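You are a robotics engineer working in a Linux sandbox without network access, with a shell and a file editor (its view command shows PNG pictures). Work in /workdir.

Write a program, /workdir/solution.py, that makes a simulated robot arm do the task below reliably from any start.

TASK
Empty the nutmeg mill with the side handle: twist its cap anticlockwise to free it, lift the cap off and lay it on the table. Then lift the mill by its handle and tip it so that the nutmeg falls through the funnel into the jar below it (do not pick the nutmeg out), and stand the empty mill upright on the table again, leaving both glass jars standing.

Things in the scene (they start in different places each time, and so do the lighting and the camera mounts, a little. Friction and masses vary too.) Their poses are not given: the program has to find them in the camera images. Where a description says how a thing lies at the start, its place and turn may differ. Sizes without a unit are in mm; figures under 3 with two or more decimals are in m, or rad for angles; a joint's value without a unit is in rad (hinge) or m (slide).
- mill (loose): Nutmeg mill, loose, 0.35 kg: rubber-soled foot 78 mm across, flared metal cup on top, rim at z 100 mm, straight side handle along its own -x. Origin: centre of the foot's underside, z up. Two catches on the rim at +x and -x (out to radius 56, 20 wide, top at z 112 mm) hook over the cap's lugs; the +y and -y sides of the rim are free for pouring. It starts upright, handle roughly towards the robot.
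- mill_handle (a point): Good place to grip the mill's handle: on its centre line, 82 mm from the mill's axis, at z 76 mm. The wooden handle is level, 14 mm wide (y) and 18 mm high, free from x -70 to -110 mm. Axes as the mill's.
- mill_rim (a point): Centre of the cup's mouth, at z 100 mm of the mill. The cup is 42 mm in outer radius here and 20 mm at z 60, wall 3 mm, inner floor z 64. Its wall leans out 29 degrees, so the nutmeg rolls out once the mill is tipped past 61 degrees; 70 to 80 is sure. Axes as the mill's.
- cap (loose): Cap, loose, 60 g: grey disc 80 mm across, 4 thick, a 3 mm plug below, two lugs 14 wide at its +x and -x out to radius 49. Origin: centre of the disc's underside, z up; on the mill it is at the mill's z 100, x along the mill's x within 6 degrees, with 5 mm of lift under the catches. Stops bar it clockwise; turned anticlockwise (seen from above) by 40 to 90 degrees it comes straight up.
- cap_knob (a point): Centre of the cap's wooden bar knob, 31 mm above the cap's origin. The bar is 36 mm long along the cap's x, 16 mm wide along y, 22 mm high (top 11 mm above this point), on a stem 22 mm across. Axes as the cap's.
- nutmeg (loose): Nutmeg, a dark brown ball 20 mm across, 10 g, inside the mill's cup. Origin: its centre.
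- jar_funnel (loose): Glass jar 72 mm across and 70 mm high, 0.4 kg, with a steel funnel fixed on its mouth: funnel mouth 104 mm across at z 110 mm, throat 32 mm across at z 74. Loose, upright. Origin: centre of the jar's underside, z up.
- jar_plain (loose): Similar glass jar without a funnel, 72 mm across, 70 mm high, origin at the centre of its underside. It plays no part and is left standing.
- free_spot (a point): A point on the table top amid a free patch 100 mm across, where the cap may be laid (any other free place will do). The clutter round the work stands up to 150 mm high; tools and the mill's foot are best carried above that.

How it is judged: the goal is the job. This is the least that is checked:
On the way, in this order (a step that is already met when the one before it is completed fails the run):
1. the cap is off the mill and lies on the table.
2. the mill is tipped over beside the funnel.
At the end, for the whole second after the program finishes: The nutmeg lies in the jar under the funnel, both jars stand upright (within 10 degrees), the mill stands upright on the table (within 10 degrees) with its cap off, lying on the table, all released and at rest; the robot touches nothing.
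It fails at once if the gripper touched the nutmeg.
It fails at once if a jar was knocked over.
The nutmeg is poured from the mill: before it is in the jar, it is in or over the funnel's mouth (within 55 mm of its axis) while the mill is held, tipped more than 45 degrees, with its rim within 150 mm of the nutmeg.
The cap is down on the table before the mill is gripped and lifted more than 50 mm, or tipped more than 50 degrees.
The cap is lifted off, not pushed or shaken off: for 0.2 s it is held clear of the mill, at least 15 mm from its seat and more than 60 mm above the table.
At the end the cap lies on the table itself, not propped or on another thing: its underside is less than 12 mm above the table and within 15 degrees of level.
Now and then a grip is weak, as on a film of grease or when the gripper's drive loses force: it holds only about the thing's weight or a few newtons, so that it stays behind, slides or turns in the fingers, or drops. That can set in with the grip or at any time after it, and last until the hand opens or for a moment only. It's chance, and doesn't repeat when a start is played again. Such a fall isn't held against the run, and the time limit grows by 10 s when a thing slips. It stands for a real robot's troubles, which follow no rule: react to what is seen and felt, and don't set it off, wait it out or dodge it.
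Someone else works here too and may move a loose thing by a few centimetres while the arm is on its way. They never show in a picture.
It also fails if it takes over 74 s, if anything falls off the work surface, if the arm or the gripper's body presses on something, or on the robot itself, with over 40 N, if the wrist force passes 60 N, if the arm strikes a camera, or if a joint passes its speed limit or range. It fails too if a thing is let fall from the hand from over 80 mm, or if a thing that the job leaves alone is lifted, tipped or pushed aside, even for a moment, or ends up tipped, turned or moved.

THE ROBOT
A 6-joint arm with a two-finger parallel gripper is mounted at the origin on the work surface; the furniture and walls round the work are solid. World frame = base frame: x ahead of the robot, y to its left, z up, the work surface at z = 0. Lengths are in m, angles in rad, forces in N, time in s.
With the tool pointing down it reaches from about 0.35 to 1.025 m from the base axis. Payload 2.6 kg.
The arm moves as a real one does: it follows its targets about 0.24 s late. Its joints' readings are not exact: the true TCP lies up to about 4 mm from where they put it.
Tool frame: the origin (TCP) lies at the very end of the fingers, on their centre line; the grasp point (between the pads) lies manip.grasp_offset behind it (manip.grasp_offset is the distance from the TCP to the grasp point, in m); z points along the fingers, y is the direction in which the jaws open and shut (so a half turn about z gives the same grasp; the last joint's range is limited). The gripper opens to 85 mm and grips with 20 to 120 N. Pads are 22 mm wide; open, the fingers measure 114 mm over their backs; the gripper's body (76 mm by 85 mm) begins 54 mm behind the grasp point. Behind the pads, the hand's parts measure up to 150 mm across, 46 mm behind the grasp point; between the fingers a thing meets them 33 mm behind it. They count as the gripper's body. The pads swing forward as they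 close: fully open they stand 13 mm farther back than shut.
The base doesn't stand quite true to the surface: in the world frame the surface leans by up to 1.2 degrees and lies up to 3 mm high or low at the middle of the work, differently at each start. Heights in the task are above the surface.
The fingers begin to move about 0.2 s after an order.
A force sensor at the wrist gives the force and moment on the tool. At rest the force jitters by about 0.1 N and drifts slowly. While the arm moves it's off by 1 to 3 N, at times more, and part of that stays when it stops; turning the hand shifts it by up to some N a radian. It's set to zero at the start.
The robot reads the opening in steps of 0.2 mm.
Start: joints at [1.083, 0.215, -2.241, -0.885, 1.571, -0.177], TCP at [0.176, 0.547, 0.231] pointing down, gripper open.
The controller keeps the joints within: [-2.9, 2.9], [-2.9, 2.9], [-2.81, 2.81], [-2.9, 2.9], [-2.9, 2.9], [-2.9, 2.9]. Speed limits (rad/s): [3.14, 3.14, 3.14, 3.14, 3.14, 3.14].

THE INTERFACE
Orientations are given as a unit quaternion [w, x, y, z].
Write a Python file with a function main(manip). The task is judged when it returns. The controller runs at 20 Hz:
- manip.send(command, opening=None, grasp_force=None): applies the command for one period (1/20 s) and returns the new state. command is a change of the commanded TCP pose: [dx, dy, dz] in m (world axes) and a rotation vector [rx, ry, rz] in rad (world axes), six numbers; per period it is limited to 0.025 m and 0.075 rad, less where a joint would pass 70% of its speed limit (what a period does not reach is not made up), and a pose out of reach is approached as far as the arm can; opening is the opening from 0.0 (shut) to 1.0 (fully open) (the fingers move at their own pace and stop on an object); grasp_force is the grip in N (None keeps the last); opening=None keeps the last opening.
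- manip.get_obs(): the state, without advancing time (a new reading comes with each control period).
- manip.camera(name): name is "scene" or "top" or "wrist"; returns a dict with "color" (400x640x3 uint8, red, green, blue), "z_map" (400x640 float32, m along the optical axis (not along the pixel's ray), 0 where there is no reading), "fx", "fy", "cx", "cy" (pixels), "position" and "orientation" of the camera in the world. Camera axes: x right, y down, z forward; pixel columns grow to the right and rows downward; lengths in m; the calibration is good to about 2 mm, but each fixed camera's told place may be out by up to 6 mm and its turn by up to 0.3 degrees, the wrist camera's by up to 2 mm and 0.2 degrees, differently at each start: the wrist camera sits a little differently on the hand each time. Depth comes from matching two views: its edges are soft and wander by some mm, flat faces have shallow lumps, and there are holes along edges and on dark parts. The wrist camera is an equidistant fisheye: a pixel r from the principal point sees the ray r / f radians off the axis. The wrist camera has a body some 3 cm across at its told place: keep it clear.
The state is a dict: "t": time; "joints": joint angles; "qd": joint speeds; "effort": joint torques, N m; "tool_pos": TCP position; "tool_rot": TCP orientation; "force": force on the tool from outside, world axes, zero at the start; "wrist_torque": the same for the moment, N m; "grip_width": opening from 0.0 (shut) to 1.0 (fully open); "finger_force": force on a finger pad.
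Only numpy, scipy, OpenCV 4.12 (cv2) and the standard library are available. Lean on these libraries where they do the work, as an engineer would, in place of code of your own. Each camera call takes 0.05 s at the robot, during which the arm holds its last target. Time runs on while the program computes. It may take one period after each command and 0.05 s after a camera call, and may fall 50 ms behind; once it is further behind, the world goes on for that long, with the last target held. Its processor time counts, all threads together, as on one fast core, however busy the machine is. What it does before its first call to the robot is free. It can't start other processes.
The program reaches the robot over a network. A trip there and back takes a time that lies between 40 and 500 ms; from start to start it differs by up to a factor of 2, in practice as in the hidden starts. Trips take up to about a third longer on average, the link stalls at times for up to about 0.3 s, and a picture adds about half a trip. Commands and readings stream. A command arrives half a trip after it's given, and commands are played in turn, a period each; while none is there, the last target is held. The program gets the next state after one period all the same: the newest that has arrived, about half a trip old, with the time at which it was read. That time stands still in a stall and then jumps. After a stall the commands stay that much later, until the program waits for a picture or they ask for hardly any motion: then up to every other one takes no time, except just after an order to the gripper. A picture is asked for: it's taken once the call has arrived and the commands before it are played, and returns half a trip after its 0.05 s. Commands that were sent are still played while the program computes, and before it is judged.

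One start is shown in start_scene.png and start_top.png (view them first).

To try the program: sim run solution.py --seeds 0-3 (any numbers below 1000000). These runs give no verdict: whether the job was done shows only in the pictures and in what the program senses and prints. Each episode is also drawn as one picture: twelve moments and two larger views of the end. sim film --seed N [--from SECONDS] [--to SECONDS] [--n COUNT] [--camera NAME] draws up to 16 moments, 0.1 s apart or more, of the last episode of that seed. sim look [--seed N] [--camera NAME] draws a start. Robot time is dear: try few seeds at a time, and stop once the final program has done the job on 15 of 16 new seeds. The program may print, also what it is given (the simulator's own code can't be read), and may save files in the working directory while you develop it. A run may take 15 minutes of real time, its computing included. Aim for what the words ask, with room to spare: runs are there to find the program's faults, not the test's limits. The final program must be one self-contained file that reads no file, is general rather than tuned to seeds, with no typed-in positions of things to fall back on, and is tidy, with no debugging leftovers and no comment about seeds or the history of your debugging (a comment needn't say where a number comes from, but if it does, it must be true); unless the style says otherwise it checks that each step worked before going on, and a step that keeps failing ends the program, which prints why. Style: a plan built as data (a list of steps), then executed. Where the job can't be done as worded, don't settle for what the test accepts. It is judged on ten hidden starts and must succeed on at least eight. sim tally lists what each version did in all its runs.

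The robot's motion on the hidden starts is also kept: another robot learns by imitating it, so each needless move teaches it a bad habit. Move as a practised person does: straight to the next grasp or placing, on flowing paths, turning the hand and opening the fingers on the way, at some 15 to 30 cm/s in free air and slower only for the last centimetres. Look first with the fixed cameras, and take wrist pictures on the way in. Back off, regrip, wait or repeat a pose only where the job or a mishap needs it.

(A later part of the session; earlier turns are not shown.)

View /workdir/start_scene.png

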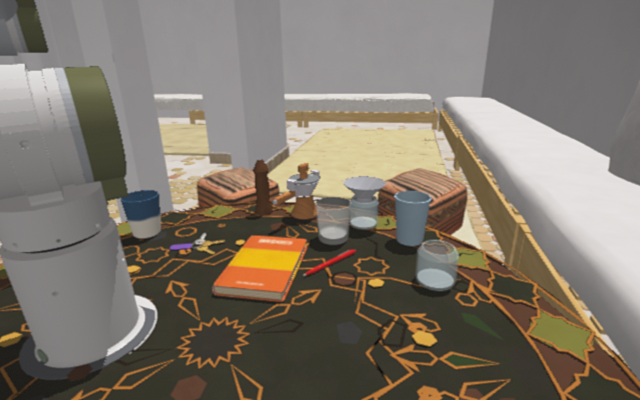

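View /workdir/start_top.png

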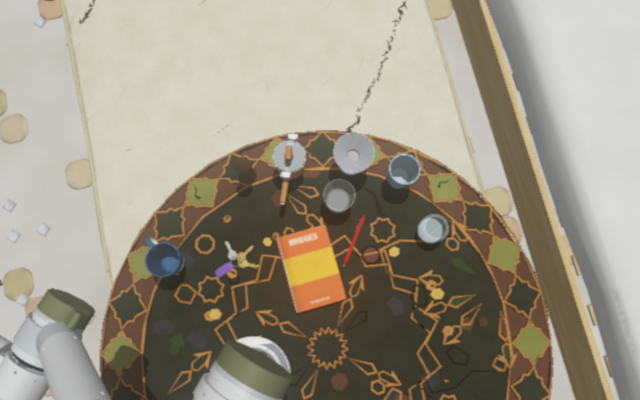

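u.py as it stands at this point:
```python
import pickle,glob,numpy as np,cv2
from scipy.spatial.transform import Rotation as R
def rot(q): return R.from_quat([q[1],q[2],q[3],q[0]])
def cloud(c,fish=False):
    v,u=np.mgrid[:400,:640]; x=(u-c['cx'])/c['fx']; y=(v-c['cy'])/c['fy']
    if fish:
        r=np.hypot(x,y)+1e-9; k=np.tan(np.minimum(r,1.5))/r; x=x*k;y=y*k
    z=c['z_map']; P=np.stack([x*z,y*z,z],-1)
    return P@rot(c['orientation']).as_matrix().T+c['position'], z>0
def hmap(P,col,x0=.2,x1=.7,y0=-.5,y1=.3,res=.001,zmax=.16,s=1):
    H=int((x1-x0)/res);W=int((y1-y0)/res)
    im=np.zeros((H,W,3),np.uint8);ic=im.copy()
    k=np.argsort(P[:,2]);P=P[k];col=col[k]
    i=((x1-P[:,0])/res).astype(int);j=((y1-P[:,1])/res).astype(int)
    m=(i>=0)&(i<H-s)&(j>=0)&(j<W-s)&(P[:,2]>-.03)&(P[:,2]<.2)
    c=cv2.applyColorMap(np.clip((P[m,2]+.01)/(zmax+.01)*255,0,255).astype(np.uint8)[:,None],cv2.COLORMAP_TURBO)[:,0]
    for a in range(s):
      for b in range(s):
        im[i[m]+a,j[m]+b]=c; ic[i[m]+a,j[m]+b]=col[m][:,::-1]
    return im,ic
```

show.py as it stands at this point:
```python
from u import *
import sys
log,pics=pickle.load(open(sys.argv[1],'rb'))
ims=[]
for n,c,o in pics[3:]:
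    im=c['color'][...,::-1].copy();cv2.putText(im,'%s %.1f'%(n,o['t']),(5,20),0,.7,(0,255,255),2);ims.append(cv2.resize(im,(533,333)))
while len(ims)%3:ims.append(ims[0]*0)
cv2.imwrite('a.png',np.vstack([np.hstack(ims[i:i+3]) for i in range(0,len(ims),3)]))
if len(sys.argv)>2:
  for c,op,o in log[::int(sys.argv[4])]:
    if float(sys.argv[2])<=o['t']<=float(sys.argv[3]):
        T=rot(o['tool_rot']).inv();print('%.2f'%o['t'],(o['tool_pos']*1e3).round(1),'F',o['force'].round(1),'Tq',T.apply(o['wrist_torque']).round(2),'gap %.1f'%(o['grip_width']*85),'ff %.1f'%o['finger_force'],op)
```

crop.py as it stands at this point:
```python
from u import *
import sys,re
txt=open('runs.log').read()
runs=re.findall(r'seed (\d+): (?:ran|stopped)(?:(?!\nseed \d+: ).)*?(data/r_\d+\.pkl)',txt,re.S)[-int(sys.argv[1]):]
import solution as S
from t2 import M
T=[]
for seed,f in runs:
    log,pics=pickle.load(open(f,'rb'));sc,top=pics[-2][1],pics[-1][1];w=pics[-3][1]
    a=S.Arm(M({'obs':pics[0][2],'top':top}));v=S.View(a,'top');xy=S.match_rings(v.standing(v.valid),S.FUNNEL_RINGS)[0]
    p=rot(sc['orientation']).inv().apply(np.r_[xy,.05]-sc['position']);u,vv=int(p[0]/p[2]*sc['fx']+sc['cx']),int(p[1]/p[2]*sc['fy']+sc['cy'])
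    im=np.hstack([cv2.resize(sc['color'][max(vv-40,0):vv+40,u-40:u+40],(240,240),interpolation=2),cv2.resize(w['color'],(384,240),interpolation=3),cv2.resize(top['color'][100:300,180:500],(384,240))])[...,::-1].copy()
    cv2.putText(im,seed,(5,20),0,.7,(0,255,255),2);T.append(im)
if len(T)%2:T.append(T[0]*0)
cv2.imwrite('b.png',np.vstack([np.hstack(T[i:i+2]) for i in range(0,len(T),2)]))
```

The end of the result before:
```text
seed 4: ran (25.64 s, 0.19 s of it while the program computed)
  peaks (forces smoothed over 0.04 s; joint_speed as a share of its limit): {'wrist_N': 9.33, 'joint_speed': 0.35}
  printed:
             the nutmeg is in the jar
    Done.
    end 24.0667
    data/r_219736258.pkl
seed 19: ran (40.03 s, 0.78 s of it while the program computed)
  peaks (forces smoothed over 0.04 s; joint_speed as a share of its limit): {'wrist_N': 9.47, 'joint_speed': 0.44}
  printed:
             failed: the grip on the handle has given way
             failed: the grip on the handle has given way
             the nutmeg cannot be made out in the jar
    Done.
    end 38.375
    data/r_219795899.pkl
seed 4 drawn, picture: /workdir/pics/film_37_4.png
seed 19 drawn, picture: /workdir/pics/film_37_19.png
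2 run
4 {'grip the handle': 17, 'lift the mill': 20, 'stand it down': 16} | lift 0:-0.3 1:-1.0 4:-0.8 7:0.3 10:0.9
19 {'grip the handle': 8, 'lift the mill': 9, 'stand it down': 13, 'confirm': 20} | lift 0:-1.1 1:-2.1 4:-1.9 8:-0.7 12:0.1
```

```bash
cd /workdir; python3 - <<'E'
from u import *
log,pics=pickle.load(open('data/r_219795899.pkl','rb'))
for c,op,o in log[::2]:
    if op==0 and o['t']>13 and o['grip_width']<.2 and o['t']<29: print('%.2f z %.0f gap %.1f ff %.0f Tq %.2f'%(o['t'],o['tool_pos'][2]*1e3,o['grip_width']*85,o['finger_force'],rot(o['tool_rot']).inv().apply(o['wrist_torque'])[1]))
E
python3 show.py data/r_219795899.pkl; python3 crop.py 2
```

View /workdir/pics/film_37_19.png

```text
14.69 z 72 gap 11.7 ff 88 Tq -0.06
14.79 z 72 gap 11.2 ff 109 Tq -0.21
14.79 z 72 gap 11.2 ff 109 Tq -0.21
15.28 z 73 gap 13.6 ff 11 Tq -0.28
15.30 z 74 gap 13.6 ff 11 Tq -0.26
15.30 z 74 gap 13.6 ff 11 Tq -0.26
16.06 z 72 gap 13.6 ff 12 Tq -0.13
16.17 z 72 gap 13.6 ff 12 Tq -0.30
20.88 z 65 gap 11.8 ff 107 Tq -0.14
20.99 z 65 gap 11.8 ff 107 Tq -0.16
21.08 z 65 gap 11.8 ff 107 Tq -0.16
21.45 z 70 gap 11.7 ff 109 Tq -0.59
21.54 z 71 gap 11.7 ff 109 Tq -0.65
21.65 z 71 gap 11.7 ff 109 Tq -0.74
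21.74 z 70 gap 11.7 ff 110 Tq -0.40
22.01 z 68 gap 11.7 ff 110 Tq -0.00
27.12 z 72 gap 12.5 ff 57 Tq 0.20
27.12 z 72 gap 12.5 ff 57 Tq 0.20
27.37 z 72 gap 11.2 ff 109 Tq -0.06
27.47 z 72 gap 11.2 ff 109 Tq -0.05
27.57 z 72 gap 11.2 ff 109 Tq -0.07
27.67 z 72 gap 11.2 ff 109 Tq -0.07
27.77 z 72 gap 11.2 ff 109 Tq -0.07
27.87 z 73 gap 11.2 ff 109 Tq -0.39
27.97 z 77 gap 11.2 ff 108 Tq -0.68
28.07 z 83 gap 11.2 ff 108 Tq -0.66
28.17 z 91 gap 11.2 ff 108 Tq -0.64
28.26 z 98 gap 11.2 ff 108 Tq -0.65
28.73 z 157 gap 11.2 ff 108 Tq -0.61
28.83 z 160 gap 11.2 ff 108 Tq -0.55
28.93 z 163 gap 11.2 ff 108 Tq -0.77
```

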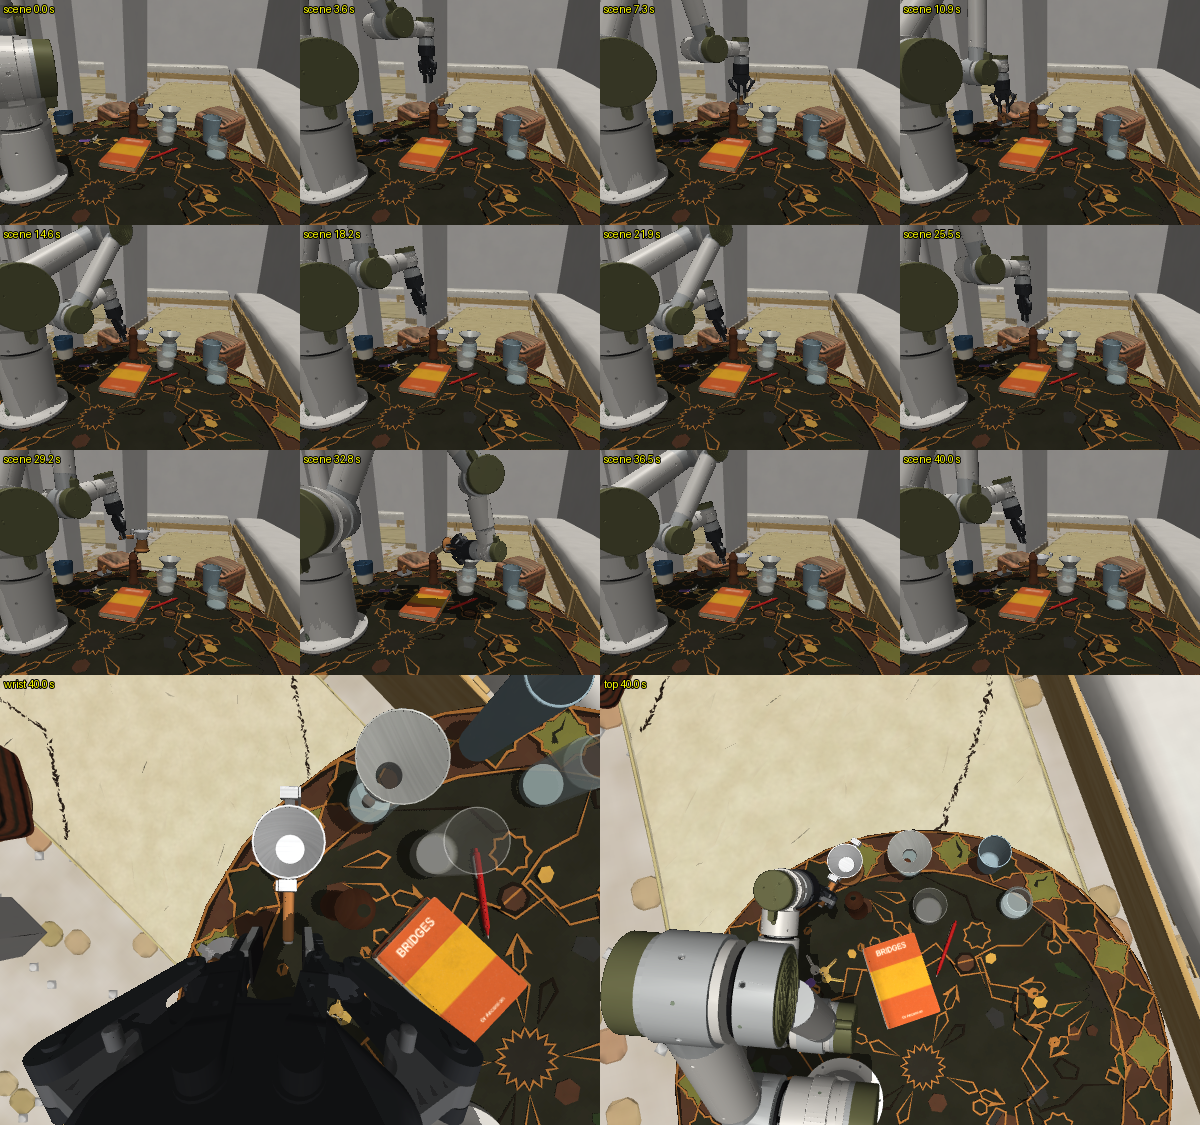

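```bash
cd /workdir && wc -l solution.py && cat solution.py
```

```bash
cd /workdir && sim tally | tail -30
```

```text
1263 solution.py
"""Uncap the nutmeg mill, pour the nutmeg through the funnel, stand the mill down again.

All work is done in the table frame: the world frame leant so that z = 0 is the table top.
A pose is [x, y, z, yaw, roll, pitch]; with all angles zero the tool points straight down
with its x (the wrist camera's side) ahead.  A grip is [x, z, pitch]: the TCP's place and
lean in the held thing's own frame.  The job itself is the list PLAN at the end of the file.
"""
from collections import deque, namedtuple
from itertools import product

import cv2
import numpy as np
from scipy.optimize import least_squares
from scipy.spatial import cKDTree
from scipy.spatial.transform import Rotation

# The robot.
PERIOD = 0.05
START_JOINTS = (1.083, 0.215, -2.241, -0.885, 1.571, -0.177)
SHOULDER, OFFSET, UPPER_ARM, FOREARM, WRIST_LINK, TOOL = 0.3252, 0.1015, 0.4438, 0.374, 0.2344, 0.2381
JOINT_RANGE = np.array([2.85, 2.85, 2.79, 2.85, 2.85, 2.85])
FOLDED = 2.74                                        # joint 3 is best kept short of this
STROKE, SENSOR_TO_PADS = 0.085, 0.17
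FAST, CARRY, NEAR, SLOW = 0.28, 0.22, 0.12, 0.05     # m/s
TURN_RATE, JOINT_RATE = 1.1, 1.3                     # rad/s
MOST_SHIFT, MOST_TURN = 0.015, 0.065                 # per period, so that no command is cut short
LIFT_LEAD = 0.003       # joint friction draws the tool this far towards the base as it starts to rise

# The things.
SEAT_Z, DISC_TOP, KNOB_TOP, KNOB_WIDTH, PLUG = 0.100, 0.004, 0.042, 0.016, 0.003
HANDLE_Z, HANDLE_TOP, HANDLE_WIDTH, CATCH_TOP = 0.076, 0.085, 0.014, 0.112
LIP_RADIUS, FOOT_RADIUS, MILL_WEIGHT = 0.041, 0.039, 3.4
Cone = namedtuple("Cone", "low high radius slope")   # inner wall; the radius is that at the top
CUP = Cone(0.064, 0.100, 0.039, 0.55)
FUNNEL = Cone(0.074, 0.110, 0.052, 1.0)

# What a thing looks like from above: rings of (lowest z, highest z, inner r, outer r, weight).
CAP_RINGS = ((-0.010, 0.018, 0.020, 0.038, 0.55), (0.024, 0.056, 0.0, 0.012, 0.45),
             (0.026, 0.070, 0.028, 0.040, -0.6))
CUP_RINGS = ((0.082, 0.108, 0.030, 0.040, 0.5), (0.056, 0.086, 0.0, 0.026, 0.5),
             (0.090, 0.160, 0.0, 0.020, -0.5), (0.056, 0.108, 0.048, 0.058, -0.4))
FUNNEL_RINGS = ((0.088, 0.120, 0.036, 0.048, 0.5), (0.066, 0.100, 0.018, 0.034, 0.5),
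                (0.098, 0.160, 0.0, 0.020, -0.8))

# The way the job is done.
CAP_GRIP = np.array([0.0, 0.025, 0.0])
HANDLE_GRIPS = np.array(list(product((-0.086, -0.097), (0.059, 0.066),     # the first is preferred
                                     np.radians([0, -8, 8, -16, 16, -24]))))
CAP_OPENING, HANDLE_OPENING = 0.44, 0.34
LIGHT_GRIP, FIRM_GRIP = 20.0, 110.0
TWIST = np.radians(64)
TIPS, READY = np.radians([36, 44, 52, 61, 70, 80]), 2      # the nutmeg still stays in at TIPS[READY]
TRAVEL_ROOM, POUR_ROOM = 0.030, 0.014
FOOT_HEIGHT = 0.140                                  # least height of the carried mill
THROW = 0.024                                        # how far the nutmeg flies on from the lip
FUNNEL_BERTH = 0.086                                 # radius kept clear, should the jar be moved
MOST_SWING = np.radians(8)                           # of the mill in the fingers
BUMP_FORCE = 8.0
ATTEMPTS = 4


class StepFailed(Exception):
    """A step did not do what it should."""


class Hopeless(Exception):
    """Something went wrong that the robot cannot put right."""


# ---------------------------------------------------------------------------- geometry

def from_quat(q):
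    return Rotation.from_quat(q, scalar_first=True)


def wrap(angle):
    return (angle + np.pi) % (2 * np.pi) - np.pi


def attitude(poses):
    """The tool's rotation at one pose or at many."""
    return Rotation.from_euler("ZXY", np.asarray(poses)[..., 3:]) * Rotation.from_euler("x", np.pi)


def place(poses, points):
    """Tool-frame points as they lie at each pose: shape (poses, points, 3)."""
    poses = np.atleast_2d(poses)
    return points @ attitude(poses).as_matrix().transpose(0, 2, 1) + poses[:, None, :3]


def raised(pose, by):
    return pose + [0, 0, by, 0, 0, 0]


def holding(grip, xy, z, yaw, roll=0.0):
    """The tool's pose when the thing held by `grip` has its origin at (xy, z)."""
    arm = Rotation.from_euler("ZX", [yaw, roll]).apply([grip[0], 0, grip[1]])
    return np.r_[np.r_[xy, z] + arm, yaw, roll, grip[2]]


def in_tool(grip, points):
    """A held thing's points in the tool frame."""
    return attitude([0, 0, 0, 0, 0, grip[2]]).apply(points - [grip[0], 0, grip[1]], inverse=True)


def in_thing(grip, points):
    """Tool-frame points in the held thing's frame."""
    return attitude([0, 0, 0, 0, 0, grip[2]]).apply(points) + [grip[0], 0, grip[1]]


def pivoted(grip, pitch):
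    """The grip after the mill's handle has turned between the pads until the tool leans by `pitch` in it."""
    pinch = np.array([in_thing(grip, np.array([0, 0, -0.017]))[0], 0, HANDLE_Z])
    return np.r_[(pinch - in_thing([0, 0, pitch], in_tool(grip, pinch)))[::2], pitch]


def ring(radius, z, count=16):
    angle = np.linspace(0, 2 * np.pi, count, endpoint=False)
    return np.c_[radius * np.cos(angle), radius * np.sin(angle), np.full(count, z)]


def block(xs, ys, zs):
    return np.array(list(product(xs, ys, zs)), float)


def hand_shape(opening):
    """Points on the outside of the hand, its camera and the wrist, in the tool frame."""
    gap = opening * STROKE / 2
    back = np.arange(0, 0.116, 0.0082)
    reach = np.interp(back, [0, 0.037, 0.048, 0.055, 0.075, 0.092, 0.105, 0.115],
                      [gap + 0.010, gap + 0.012, gap + 0.020, gap + 0.030,
                       0.051 + 0.35 * gap, 0.063 + 0.15 * gap, 0.067, 0.062])
    fingers = [block([-0.012, 0, 0.012], [-y, y], [-b]) for b, y in zip(back, reach)]
    links = block([-0.020, 0.020], [-gap - 0.014, gap + 0.014], [-0.052, -0.062])
    body = [ring(0.042, -b, 12) for b in (0.075, 0.10, 0.13, 0.16, 0.19)]
    wrist = [ring(0.056, -b, 12) for b in (0.22, 0.25, 0.28, 0.31)]
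    camera = block([0.052, 0.089], [-0.006, 0.030], [-0.125, -0.160])
    return np.vstack([*fingers, links, *body, *wrist, camera])


CAP_SHAPE = np.vstack([ring(0.049, -PLUG, 20), ring(0.025, -PLUG, 8), [[0, 0, -PLUG]]])
CUP_SHAPE = np.vstack([ring(0.042, 0.100, 20), ring(0.031, 0.080), ring(0.020, 0.060, 8),
                       block([-0.056, 0.056], [-0.012, 0, 0.012], [0.092, 0.102, 0.112])])
MILL_SHAPE = np.vstack([CUP_SHAPE, ring(0.039, 0, 20), ring(0.020, 0, 8), [[0, 0, 0]],
                        ring(0.038, 0.012), ring(0.030, 0.035),
                        block(np.arange(-0.114, -0.03, 0.016), [-0.007, 0.007], [0.067])])


def on_cap(points):
    """Which of these cap-frame points belong to the cap."""
    return (np.hypot(points[:, 0], points[:, 1]) < 0.056) & (points[:, 2] > -0.028) & (points[:, 2] < 0.06)


def on_mill(points):
    """Which of these mill-frame points belong to the mill."""
    x, y, z = points.T
    handle = (x > -0.128) & (x < 0.068) & (abs(y) < 0.021)
    return ((np.hypot(x, y) < 0.054) | handle) & (z > -0.005) & (z < 0.155)


def forward_kinematics(q):
    base = Rotation.from_euler("z", q[0])
    link = base * Rotation.from_euler("y", q[1] - q[2] + q[3] - np.pi / 2)
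    tool = link * Rotation.from_euler("XZ", [q[4] + np.pi / 2, q[5]])
    ahead = UPPER_ARM * np.sin(q[1]) + FOREARM * np.sin(q[1] - q[2])
    up = SHOULDER + UPPER_ARM * np.cos(q[1]) + FOREARM * np.cos(q[1] - q[2])
    return base.apply([ahead, OFFSET, up]) + link.apply([WRIST_LINK, 0, 0]) + tool.apply([0, 0, TOOL]), tool


def inverse_kinematics(poses):
    """Joint angles for each pose, and whether the arm can take it with room to spare."""
    poses = np.atleast_2d(poses)
    tool = attitude(poses).as_matrix()
    centre = poses[:, :3] - TOOL * tool[:, :, 2]
    radial = np.sqrt(np.maximum(centre[:, 0] ** 2 + centre[:, 1] ** 2 - OFFSET ** 2, 1e-6))
    q1 = np.arctan2(centre[:, 1], centre[:, 0]) - np.arctan2(OFFSET, radial)
    local = Rotation.from_rotvec(np.outer(-q1, [0, 0, 1])).as_matrix() @ tool
    q5 = np.arccos(np.clip(-local[:, 1, 2], -1, 1))
    q6 = np.arctan2(-local[:, 1, 0], -local[:, 1, 1])
    dip = np.arctan2(-local[:, 0, 2], -local[:, 2, 2])
    ahead = radial - WRIST_LINK * np.cos(dip)
    up = centre[:, 2] - SHOULDER + WRIST_LINK * np.sin(dip)
    cosine = (ahead ** 2 + up ** 2 - UPPER_ARM ** 2 - FOREARM ** 2) / (2 * UPPER_ARM * FOREARM)
    elbow = np.arccos(np.clip(cosine, -1, 1))
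    q2 = np.arctan2(ahead, up) - np.arctan2(FOREARM * np.sin(elbow), UPPER_ARM + FOREARM * np.cos(elbow))
    q = np.c_[q1, q2, -elbow, dip + np.pi / 2 - q2 - elbow, q5, q6]
    off_base = (ahead > 0.16) | (up > 0.16)
    return q, (abs(q) < JOINT_RANGE).all(1) & (cosine < 0.95) & (np.sin(q5) > 0.4) & off_base & (up > -0.10)


def arch(heights):
    """The lowest profile without dips that is nowhere under `heights`."""
    index = np.arange(len(heights))
    out = np.array(heights, float)
    for a, b in product(index, index):
        if b > a + 1:
            out[a:b] = np.maximum(out[a:b], heights[a] + (heights[b] - heights[a]) * (index[a:b] - a) / (b - a))
    return out


# ---------------------------------------------------------------------------- motion

class Arm:
    """Streams poses to the robot through a smoothing window, so that moves flow into each other."""

    WINDOW = np.hanning(9)[1:-1] / np.hanning(9).sum()

    def __init__(self, manip):
        self.manip = manip
        self.state = manip.get_obs()
        self.sent = forward_kinematics(START_JOINTS)
        self.opening, self.force = None, None
        self.set_lean(Rotation.identity())

    def set_lean(self, lean):
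        """Fix the table frame's lean; `level` is the table top's height along its normal."""
        self.lean, self.level = lean, 0.0
        self.hold(self.to_pose(*self.sent))

    def to_pose(self, position, rotation):
        turn = self.lean.inv() * rotation * Rotation.from_euler("x", np.pi)
        return np.r_[self.lean.apply(position, inverse=True) - [0, 0, self.level], turn.as_euler("ZXY")]

    def hold(self, pose):
        self.recent = deque([raised(pose, self.level)] * len(self.WINDOW), len(self.WINDOW))

    @property
    def goal(self):
        """Where the last move ends."""
        return raised(self.recent[-1], -self.level)

    @property
    def pose(self):
        """Where the tool was last seen to be."""
        return self.to_pose(self.state["tool_pos"], from_quat(self.state["tool_rot"]))

    @property
    def gap(self):
        return self.state["grip_width"] * STROKE

    @property
    def gripping(self):
        """Whether the pads press with most of the force ordered."""
        return self.state["finger_force"] > 0.55 * self.force

    @property
    def load(self):
        return np.array(self.state["force"])

    @property
    def nose_moment(self):
        """The moment about the jaws' axis that pulls the camera's side of the hand down."""
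        return -from_quat(self.state["tool_rot"]).apply(self.state["wrist_torque"], inverse=True)[1]

    def tick(self, pose=None):
        self.recent.append(self.recent[-1] if pose is None else raised(pose, self.level))
        smooth = self.WINDOW @ np.array(self.recent)
        shift = self.lean.apply(smooth[:3]) - self.sent[0]
        turn = (self.lean * attitude(smooth) * self.sent[1].inv()).as_rotvec()
        share = 1 / max(1, np.linalg.norm(shift) / MOST_SHIFT, np.linalg.norm(turn) / MOST_TURN)
        self.state = self.manip.send(share * np.r_[shift, turn], opening=self.opening, grasp_force=self.force)
        self.sent = self.sent[0] + share * shift, Rotation.from_rotvec(share * turn) * self.sent[1]

    def move(self, poses, speed, turn_rate=TURN_RATE, watch=None):
        """Run through the poses without stopping at the end.  `watch` is called every period."""
        path = np.vstack([self.goal, poses])
        step, joints = np.diff(path, axis=0), np.diff(inverse_kinematics(path)[0], axis=0)
        spans = np.max([np.linalg.norm(step[:, :3], axis=1) / speed,
                        np.linalg.norm(step[:, 3:], axis=1) / turn_rate,
                        abs(joints).max(1) / JOINT_RATE], axis=0)
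        times = np.r_[0, np.cumsum(spans + 1e-9)]
        for t in np.linspace(0, times[-1], max(1, round(times[-1] / PERIOD)) + 1)[1:]:
            self.tick(np.array([np.interp(t, times, column) for column in path.T]))
            if watch:
                watch()

    def wait(self, seconds, watch=None, until=None):
        for _ in range(round(seconds / PERIOD)):
            if until and until():
                return
            self.tick()
            if watch:
                watch()

    def arrive(self, within=0.002, watch=None):
        """Let the arm catch up with the last move."""
        def there():
            error = self.pose - self.goal
            return np.linalg.norm(error[:3]) < within and abs(wrap(error[3:])).max() < 10 * within
        self.wait(1.0, watch, there)

    def halt(self):
        """Drop what is left of the move and stay where the tool was last seen."""
        self.recent.extend([raised(self.pose, self.level)] * 4)

    def lower(self, pose, slow_from):
        """Come down to `pose`, slowly at the end; False if the tool met something first."""
        rest = self.load

        def feel():
            if np.linalg.norm(self.load - rest) > BUMP_FORCE:
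                raise StepFailed
        try:
            if self.goal[2] > pose[2] + slow_from:
                self.move([raised(pose, slow_from)], NEAR, watch=feel)
            self.move([pose], SLOW, watch=feel)
            self.arrive(0.007, feel)
        except StepFailed:
            self.halt()
            return False
        return True

    def close(self, force):
        self.opening, self.force = 0.0, force
        self.wait(1.0, until=lambda: self.gripping or self.gap < 0.003)

    def release(self, opening):
        self.opening = opening
        self.wait(2.0, until=lambda: self.gap > opening * STROKE - 0.007)


# ---------------------------------------------------------------------------- seeing

CELL = 0.004
GRID_ORIGIN, GRID_SHAPE = np.array([-0.1, -0.8]), (260, 400)


def cells(points):
    index = ((points[..., :2] - GRID_ORIGIN) / CELL).astype(int)
    return np.clip(index[..., 0], 0, GRID_SHAPE[0] - 1), np.clip(index[..., 1], 0, GRID_SHAPE[1] - 1)


def centres(rows, columns):
    return (np.c_[rows, columns] + 0.5) * CELL + GRID_ORIGIN


def occupancy(points):
    grid = np.zeros(GRID_SHAPE, np.uint8)
    grid[cells(points)] = 1
    return grid


def disc(radius, hole=0.0):
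    steps = np.arange(-int(radius / CELL), int(radius / CELL) + 1) * CELL
    distance = np.hypot(*np.meshgrid(steps, steps))
    return ((distance <= radius + 1e-9) & (distance >= hole)).astype(np.uint8)


def distance_to(mask):
    return cv2.distanceTransform((mask == 0).astype(np.uint8), cv2.DIST_L2, 5) * CELL


class View:
    """One depth picture as points whose z is the height above the table that it shows."""
< truncated lines 356-964 >
...argmin()]

    def locate_mill(self, sight, within=0.075):
        """Update the place of the open mill from a picture; False if it does not show standing."""
        xy, score = match_rings(sight.points, CUP_RINGS, self.mill_xy, within)
        if score < 0.6:
            return False
        xy = fit_cone(sight.points, CUP, xy)
        rough_yaw = find_catches(sight.points, xy, self.mill_yaw)
        if rough_yaw is None:
            return False
        yaw = find_handle(sight.points, xy, HANDLE_Z, rough_yaw, 10)
        yaw = rough_yaw if yaw is None else yaw
        self.mill_xy, self.mill_yaw = xy, yaw
        return True

    def over_handle(self):
        return holding([HANDLE_GRIPS[0, 0], 0.16, 0], self.mill_xy, 0, self.mill_yaw)

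    def reach_over_handle(self):
        self.arm.opening = HANDLE_OPENING
        self.hover(self.over_handle(), hand_shape(HANDLE_OPENING))

    def grip_handle(self):
        sight = self.look()
        if not self.locate_mill(sight):
            raise StepFailed("the open mill does not show under the hand")
        self.take_level(sight, self.mill_xy)
        grip = self.choose_grip()
        self.take(holding(grip, self.mill_xy, 0, self.mill_yaw), 0.06, FIRM_GRIP, HANDLE_WIDTH)
        self.grip, self.held, self.hand_pitch = grip, on_mill, grip[2]
        self.clutter.remove(on_mill, self.mill_xy, 0, self.mill_yaw)

    def carried_shape(self):
        return np.vstack([hand_shape(0.17), in_tool(self.grip, MILL_SHAPE)])

    def swing(self):
        """How far the mill has turned nose down in the fingers."""
        return self.hand_pitch - self.grip[2]

    def inspect_mill(self):
        """Measure how the mill sits in the hand; returns the picture, with `near_hand` in the mill's frame."""
        sight = self.look()
        grip = find_mill_in_hand(sight.near_hand, self.grip) if self.arm.gap > HANDLE_WIDTH / 2 else None
        if grip is None:
            raise StepFailed("the mill is not in the hand as it should be")
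        if (abs(grip - self.grip) > [0.004, 0.004, np.radians(2.5)]).any():
            self.grip = grip
        return sight._replace(near_hand=in_thing(grip, sight.near_hand))

    def check_mill(self):
        """Fail unless the mill is still held firmly and level; returns whether the nutmeg is in it."""
        arm = self.arm
        try:
            sight = self.inspect_mill()
            if abs(self.swing()) > MOST_SWING:
                raise StepFailed("the mill has turned in the fingers")
            if not arm.gripping:
                raise StepFailed("the grip on the handle has given way")
        except StepFailed:
            arm.halt()
            raise
        return nutmeg_in_cup(sight.near_hand)

    def mill_watch(self):
        """A watch that looks at the mill when the gap, the pad force or the moment of its weight is amiss."""
        arm, moments = self.arm, deque(maxlen=5)

        def watch():
            pose = arm.pose
            if pose[2] > self.grip[1] + 0.004 and abs(pose[4]) < np.radians(30):
                hanging = self.empty_moment - MILL_WEIGHT * SENSOR_TO_PADS * np.sin(pose[5])
                moments.append(arm.nose_moment / np.cos(pose[4]) - hanging)
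            limp = len(moments) == moments.maxlen and np.mean(moments) < 0.08
            if limp or arm.gap < HANDLE_WIDTH / 2 or not arm.gripping:
                moments.clear()
                self.check_mill()
        return watch

    def lift_mill(self):
        arm, watch = self.arm, self.mill_watch()
        start = arm.goal
        arm.move([raised(start, 0.01)], SLOW, watch=watch)
        arm.move([raised(start, 0.045)], 0.08, watch=watch)
        arm.move([raised(start, FOOT_HEIGHT - 0.015)], CARRY, watch=watch)
        self.spilt = not self.check_mill()
        if self.spilt:
            raise StepFailed("the nutmeg is not in the mill")

    def tipping_poses(self, yaw, side, shape):
        """Poses at TIPS with the lip as low over the funnel as there is room for, and the lip's heights."""
        poses = self.lip_at_funnel(yaw, side * TIPS)
        points = place(poses, shape)
        by_funnel = np.linalg.norm(points[..., :2] - self.funnel, axis=2) < FUNNEL_BERTH
        heights = np.maximum(self.clutter.safe_height(poses, shape, POUR_ROOM) - poses[:, 2],
                             np.where(by_funnel, FUNNEL.high + POUR_ROOM - points[..., 2], 0).max(1))
        heights[0] = max(heights[0], FOOT_HEIGHT - points[0, :, 2].min())
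        z = np.maximum.accumulate((poses[:, 2] + heights)[::-1])[::-1]
        z[READY:] = z[READY]
        z[:READY + 1] = arch(z[:READY + 1])
        heights = z - poses[:, 2]
        poses[:, 2] = z
        return poses, heights

    def plan_tipping(self, ways, first=0):
        """The tipping poses for the (yaw, side) among `ways` that pours lowest with least travel."""
        shape, options = self.carried_shape(), []
        for yaw, side in ways:
            poses, heights = self.tipping_poses(yaw, side, shape)
            joints, reachable = inverse_kinematics(np.vstack([self.arm.goal, poses[first:]]))
            if reachable[1:].all():
                travel = abs(np.diff(joints, axis=0)).max(1).sum()
                options.append((heights[-2] + 0.025 * travel, poses))
        if not options:
            raise StepFailed("the arm cannot tip the mill over the funnel")
        return min(options, key=lambda option: option[0])[1]

    def lip_at_funnel(self, yaw, rolls):
        """The tool's poses that put the lip of the tipped mill at z = 0, a throw short of the funnel's axis."""
        side = np.sign(rolls[0])
        aim = self.funnel - THROW * side * np.array([np.sin(yaw), -np.cos(yaw)])
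        lips = Rotation.from_euler("ZX", [[yaw, roll] for roll in rolls]).apply([0, -side * LIP_RADIUS, CUP.high])
        return np.array([holding(self.grip, aim - lip[:2], -lip[2], yaw, roll) for lip, roll in zip(lips, rolls)])

    def carry_to_funnel(self):
        arm, watch = self.arm, self.mill_watch()
        bearing = np.arctan2(self.funnel[1], self.funnel[0])
        self.tipping = self.plan_tipping([(bearing + side * turn, side)
                                          for side, turn in product((1, -1), np.radians(np.arange(-10, 111, 12)))])
        start = holding(self.grip, self.mill_xy, FOOT_HEIGHT, self.mill_yaw)
        arm.move(self.clutter.route(start, self.tipping[0], self.carried_shape()), CARRY, turn_rate=0.8, watch=watch)
        arm.move(self.tipping[1:READY + 1], NEAR, turn_rate=0.6, watch=watch)

    def aim(self):
        """Look at the funnel from where the pour begins, and follow it if it is not where it was."""
        arm = self.arm
        for _ in range(ATTEMPTS):
            arm.arrive(0.012)
            aimed_at, (yaw, roll) = self.funnel, arm.goal[3:5]
            self.check_mill()
            if not self.funnel_seen:
                scene = View(arm, "scene")
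                xy, score = match_rings(scene.standing(scene.sharp), FUNNEL_RINGS, aimed_at, 0.12)
                if score > 0.4 and np.linalg.norm(xy - aimed_at) > 0.02:
                    self.funnel = xy
            shift = self.funnel - aimed_at
            if np.linalg.norm(shift) < 0.008:
                self.tipping[:, :2] += shift
                return
            self.tipping = self.plan_tipping([(yaw + turn, np.sign(roll)) for turn in (0, -0.2, 0.2, -0.4, 0.4)], READY)
            way = self.clutter.route(arm.goal, self.tipping[READY], self.carried_shape(), POUR_ROOM)
            arm.move([*way, self.tipping[READY]], 0.08, turn_rate=0.5)
        raise StepFailed("the funnel does not stay in one place")

    def pour(self):
        arm = self.arm
        arm.move(self.tipping[READY + 1:], NEAR, turn_rate=0.6)
        for _ in range(3):
            arm.wait(0.6)
            if not nutmeg_in_cup(self.inspect_mill().near_hand):
                self.poured = True
                return
            steeper = self.lip_at_funnel(arm.goal[3], [arm.goal[4] + np.sign(arm.goal[4]) * np.radians(6)])[0]
            steeper[2] = max(arm.goal[2], self.clutter.safe_height(steeper, self.carried_shape(), POUR_ROOM)[0])
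            arm.move([steeper], NEAR, turn_rate=0.6)
        raise StepFailed("the nutmeg stays in the mill")

    def upright(self, xy):
        """The tool's pose with the mill standing at `xy`, turned back in the fingers if it has swung far."""
        grip = self.grip if abs(self.swing()) < MOST_SWING else pivoted(self.grip, self.hand_pitch)
        return holding(grip, xy, 0, self.mill_yaw), grip

    def choose_mill_place(self):
        """Where the mill stood, or close by if there is no longer room there."""
        clutter, (home, grip) = self.clutter, self.upright(self.mill_xy)
        shape = np.vstack([hand_shape(HANDLE_OPENING), in_tool(grip, MILL_SHAPE)])
        if clutter.clearance(home, shape)[0] > 0.010:
            return self.mill_xy
        shifts = np.array(list(product(np.arange(-4, 5) * 0.012, repeat=2)))
        poses, spots = home + np.pad(shifts, ((0, 0), (0, 4))), self.mill_xy + shifts
        footing = np.minimum(np.minimum(clutter.to_edge, distance_to(clutter.flat_things))[cells(spots)],
                             np.linalg.norm(spots - self.cap[:2], axis=1) - 0.05)
        cost = (np.linalg.norm(shifts, axis=1) + 10 * np.maximum(0.014 - clutter.clearance(poses, shape), 0)
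                + 5 * np.maximum(FOOT_RADIUS + 0.006 - footing, 0) * shifts.any(1) + ~inverse_kinematics(poses)[1])
        return spots[cost.argmin()]

    def carry_back(self):
        arm, watch = self.arm, self.mill_watch()
        if abs(self.swing()) > MOST_SWING:
            raise StepFailed("the mill has turned in the fingers")
        arm.move(self.tipping[-2::-1], CARRY, turn_rate=0.9, watch=watch)
        over = raised(self.upright(self.mill_xy)[0], FOOT_HEIGHT)
        arm.move(self.clutter.route(arm.goal, over, self.carried_shape()), CARRY, turn_rate=0.9, watch=watch)
        arm.move([raised(over, -0.02)], NEAR, watch=watch)

    def stand_mill(self):
        arm = self.arm
        self.take_level(self.inspect_mill(), self.mill_xy)
        self.mill_xy = self.choose_mill_place()
        down, grip = self.upright(self.mill_xy)
        if abs(self.swing()) < MOST_SWING:
            height = arm.goal[2] - down[2]
            if np.linalg.norm((arm.goal - down)[:2]) > 0.008:
                arm.move([raised(down, height)], NEAR)
                arm.arrive(0.006)
            arm.move([raised(down, min(height, 0.1))], NEAR)
            arm.move([raised(down, min(height, 0.05))], CARRY)
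            self.put_down(down)
        else:
            # The low edge of the foot goes on the table, and the mill is rocked upright about it.
            edge = np.array([np.sign(self.swing()) * FOOT_RADIUS, 0, 0])
            pivot = place(down, in_tool(grip, edge)[None])[0, 0]
            rocking = [np.r_[pivot - attitude(down).apply(in_tool(pivoted(self.grip, pitch), edge)), down[3:]]
                       for pitch in np.linspace(self.grip[2], grip[2], 10)]
            arm.move([np.r_[rocking[0][:2], max(arm.goal[2], rocking[0][2]), down[3:]]], NEAR)
            arm.lower(rocking[0], 0.02)
            arm.force = LIGHT_GRIP
            arm.move(rocking, 0.07)
            arm.arrive(0.004)
        self.let_go(HANDLE_OPENING, 0.11)

    def confirm(self):
        arm = self.arm
        arm.arrive(0.02)
        if not self.search(self.locate_mill, self.mill_xy):
            raise Hopeless("the mill does not stand upright")
        seen = nutmeg_in_jar(self.empty_jar, jar_floor(View(arm, "scene"), self.funnel))
        print("         the nutmeg is in the jar" if seen else "         the nutmeg cannot be made out in the jar")

    def rescue_mill(self):
        """Stand down a mill that has slipped, for as long as it is in the fingers."""
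        arm = self.arm
        for _ in range(ATTEMPTS):
            if arm.gap < HANDLE_WIDTH / 2:
                return
            over = raised(self.upright(self.mill_xy)[0], FOOT_HEIGHT + 0.05)
            if np.linalg.norm((arm.goal - over)[:2]) > 0.02:
                arm.move(self.clutter.route(raised(arm.goal, 0.05), over, self.carried_shape()), CARRY, turn_rate=0.7)
            arm.wait(0.3)
            arm.arrive(0.004)
            try:
                return self.stand_mill()
            except StepFailed as failure:
                print(f"         failed: {failure}")
        raise Hopeless("the mill cannot be stood down")

    def recover_mill(self):
        """Get the mill standing and the hand free, find the mill again, and say how to go on."""
        arm = self.arm
        if self.held:
            self.rescue_mill()
        self.let_go(HANDLE_OPENING, max(0.2 - arm.goal[2], 0))
        if not self.search(lambda sight: self.locate_mill(sight, 0.3), (arm.goal[:2] + self.mill_xy) / 2):
            raise Hopeless("the mill does not stand anywhere in sight")
        if self.spilt:
            raise Hopeless("the nutmeg has been spilt, and may not be picked up")
        return "confirm" if self.poured else "reach over the handle"


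# Each step: its name, what it does, and what puts things right if it fails (None: just try again).
Step = namedtuple("Step", "name run recover")
PLAN = [
    Step("survey", Job.survey, None),
    Step("reach over the knob", Job.reach_over_knob, Job.recover_cap),
    Step("grip the knob", Job.grip_knob, Job.recover_cap),
    Step("twist the cap", Job.twist_cap, Job.recover_cap),
    Step("lift the cap", Job.lift_cap, Job.recover_cap),
    Step("carry the cap", Job.carry_cap, Job.recover_cap),
    Step("lay the cap down", Job.lay_cap, Job.recover_cap),
    Step("reach over the handle", Job.reach_over_handle, Job.recover_mill),
    Step("grip the handle", Job.grip_handle, Job.recover_mill),
    Step("lift the mill", Job.lift_mill, Job.recover_mill),
    Step("carry it to the funnel", Job.carry_to_funnel, Job.recover_mill),
    Step("aim", Job.aim, Job.recover_mill),
    Step("pour", Job.pour, Job.recover_mill),
    Step("carry it back", Job.carry_back, Job.recover_mill),
    Step("stand it down", Job.stand_mill, Job.recover_mill),
    Step("confirm", Job.confirm, None),
]


def main(manip):
    job, names = Job(manip), [step.name for step in PLAN]
    failures, index = dict.fromkeys(names, 0), 0
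    try:
        while index < len(PLAN):
            step = PLAN[index]
            print(f"{job.arm.state['t']:5.1f} s  {step.name}")
            try:
                step.run(job)
                index += 1
            except StepFailed as failure:
                print(f"         failed: {failure}")
                failures[step.name] += 1
                if step.recover:
                    index = names.index(step.recover(job))
                if failures[step.name] == ATTEMPTS:
                    raise Hopeless(f"'{step.name}' keeps failing: {failure}") from failure
        print("Done.")
    except Hopeless as reason:
        print(f"Stopped: {reason}.")
```

```text
versions 1-4: 14 runs
version 5, dev.py: 4 runs, on seeds 1,5-7; peak wrist force 9 N, highest fall 84 mm, largest shift of a thing to be left alone 0 mm
version 6, dev.py: 6 runs, on seeds 8-13; peak wrist force 14 N, highest fall 40 mm, largest shift of a thing to be left alone 0 mm
version 7, dev.py: 3 runs, on seeds 9,11,13; peak wrist force 9 N, highest fall 61 mm, largest shift of a thing to be left alone 0 mm
version 8, deva.py: 1 runs, on seeds 14; peak wrist force 10 N, highest fall 101 mm, largest shift of a thing to be left alone 0 mm
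version 9, devc.py: 1 runs, on seeds 16; peak wrist force 8 N, highest fall 41 mm, largest shift of a thing to be left alone 0 mm
version 10, devb.py: 1 runs, on seeds 15; peak wrist force 9 N, highest fall 39 mm, largest shift of a thing to be left alone 0 mm
version 11, deva.py: 1 runs, on seeds 17; peak wrist force 9 N, highest fall 55 mm, largest shift of a thing to be left alone 0 mm
version 12, devc.py: 1 runs, on seeds 12; peak wrist force 19 N, highest fall 56 mm, largest shift of a thing to be left alone 0 mm
version 13, devb.py: 1 runs, on seeds 18; peak wrist force 10 N, highest fall 54 mm, largest shift of a thing to be left alone 0 mm
version 14, deva.py: 1 runs, on seeds 19; peak wrist force 10 N, highest fall 506 mm, largest shift of a thing to be left alone 233 mm
version 15, devb.py: 1 runs, on seeds 20; peak wrist force 18 N, highest fall 48 mm, largest shift of a thing to be left alone 0 mm
version 16, dev.py: 2 runs, on seeds 4,19; peak wrist force 10 N, highest fall 49 mm, largest shift of a thing to be left alone 0 mm
The program as it stands hasn't run.
```

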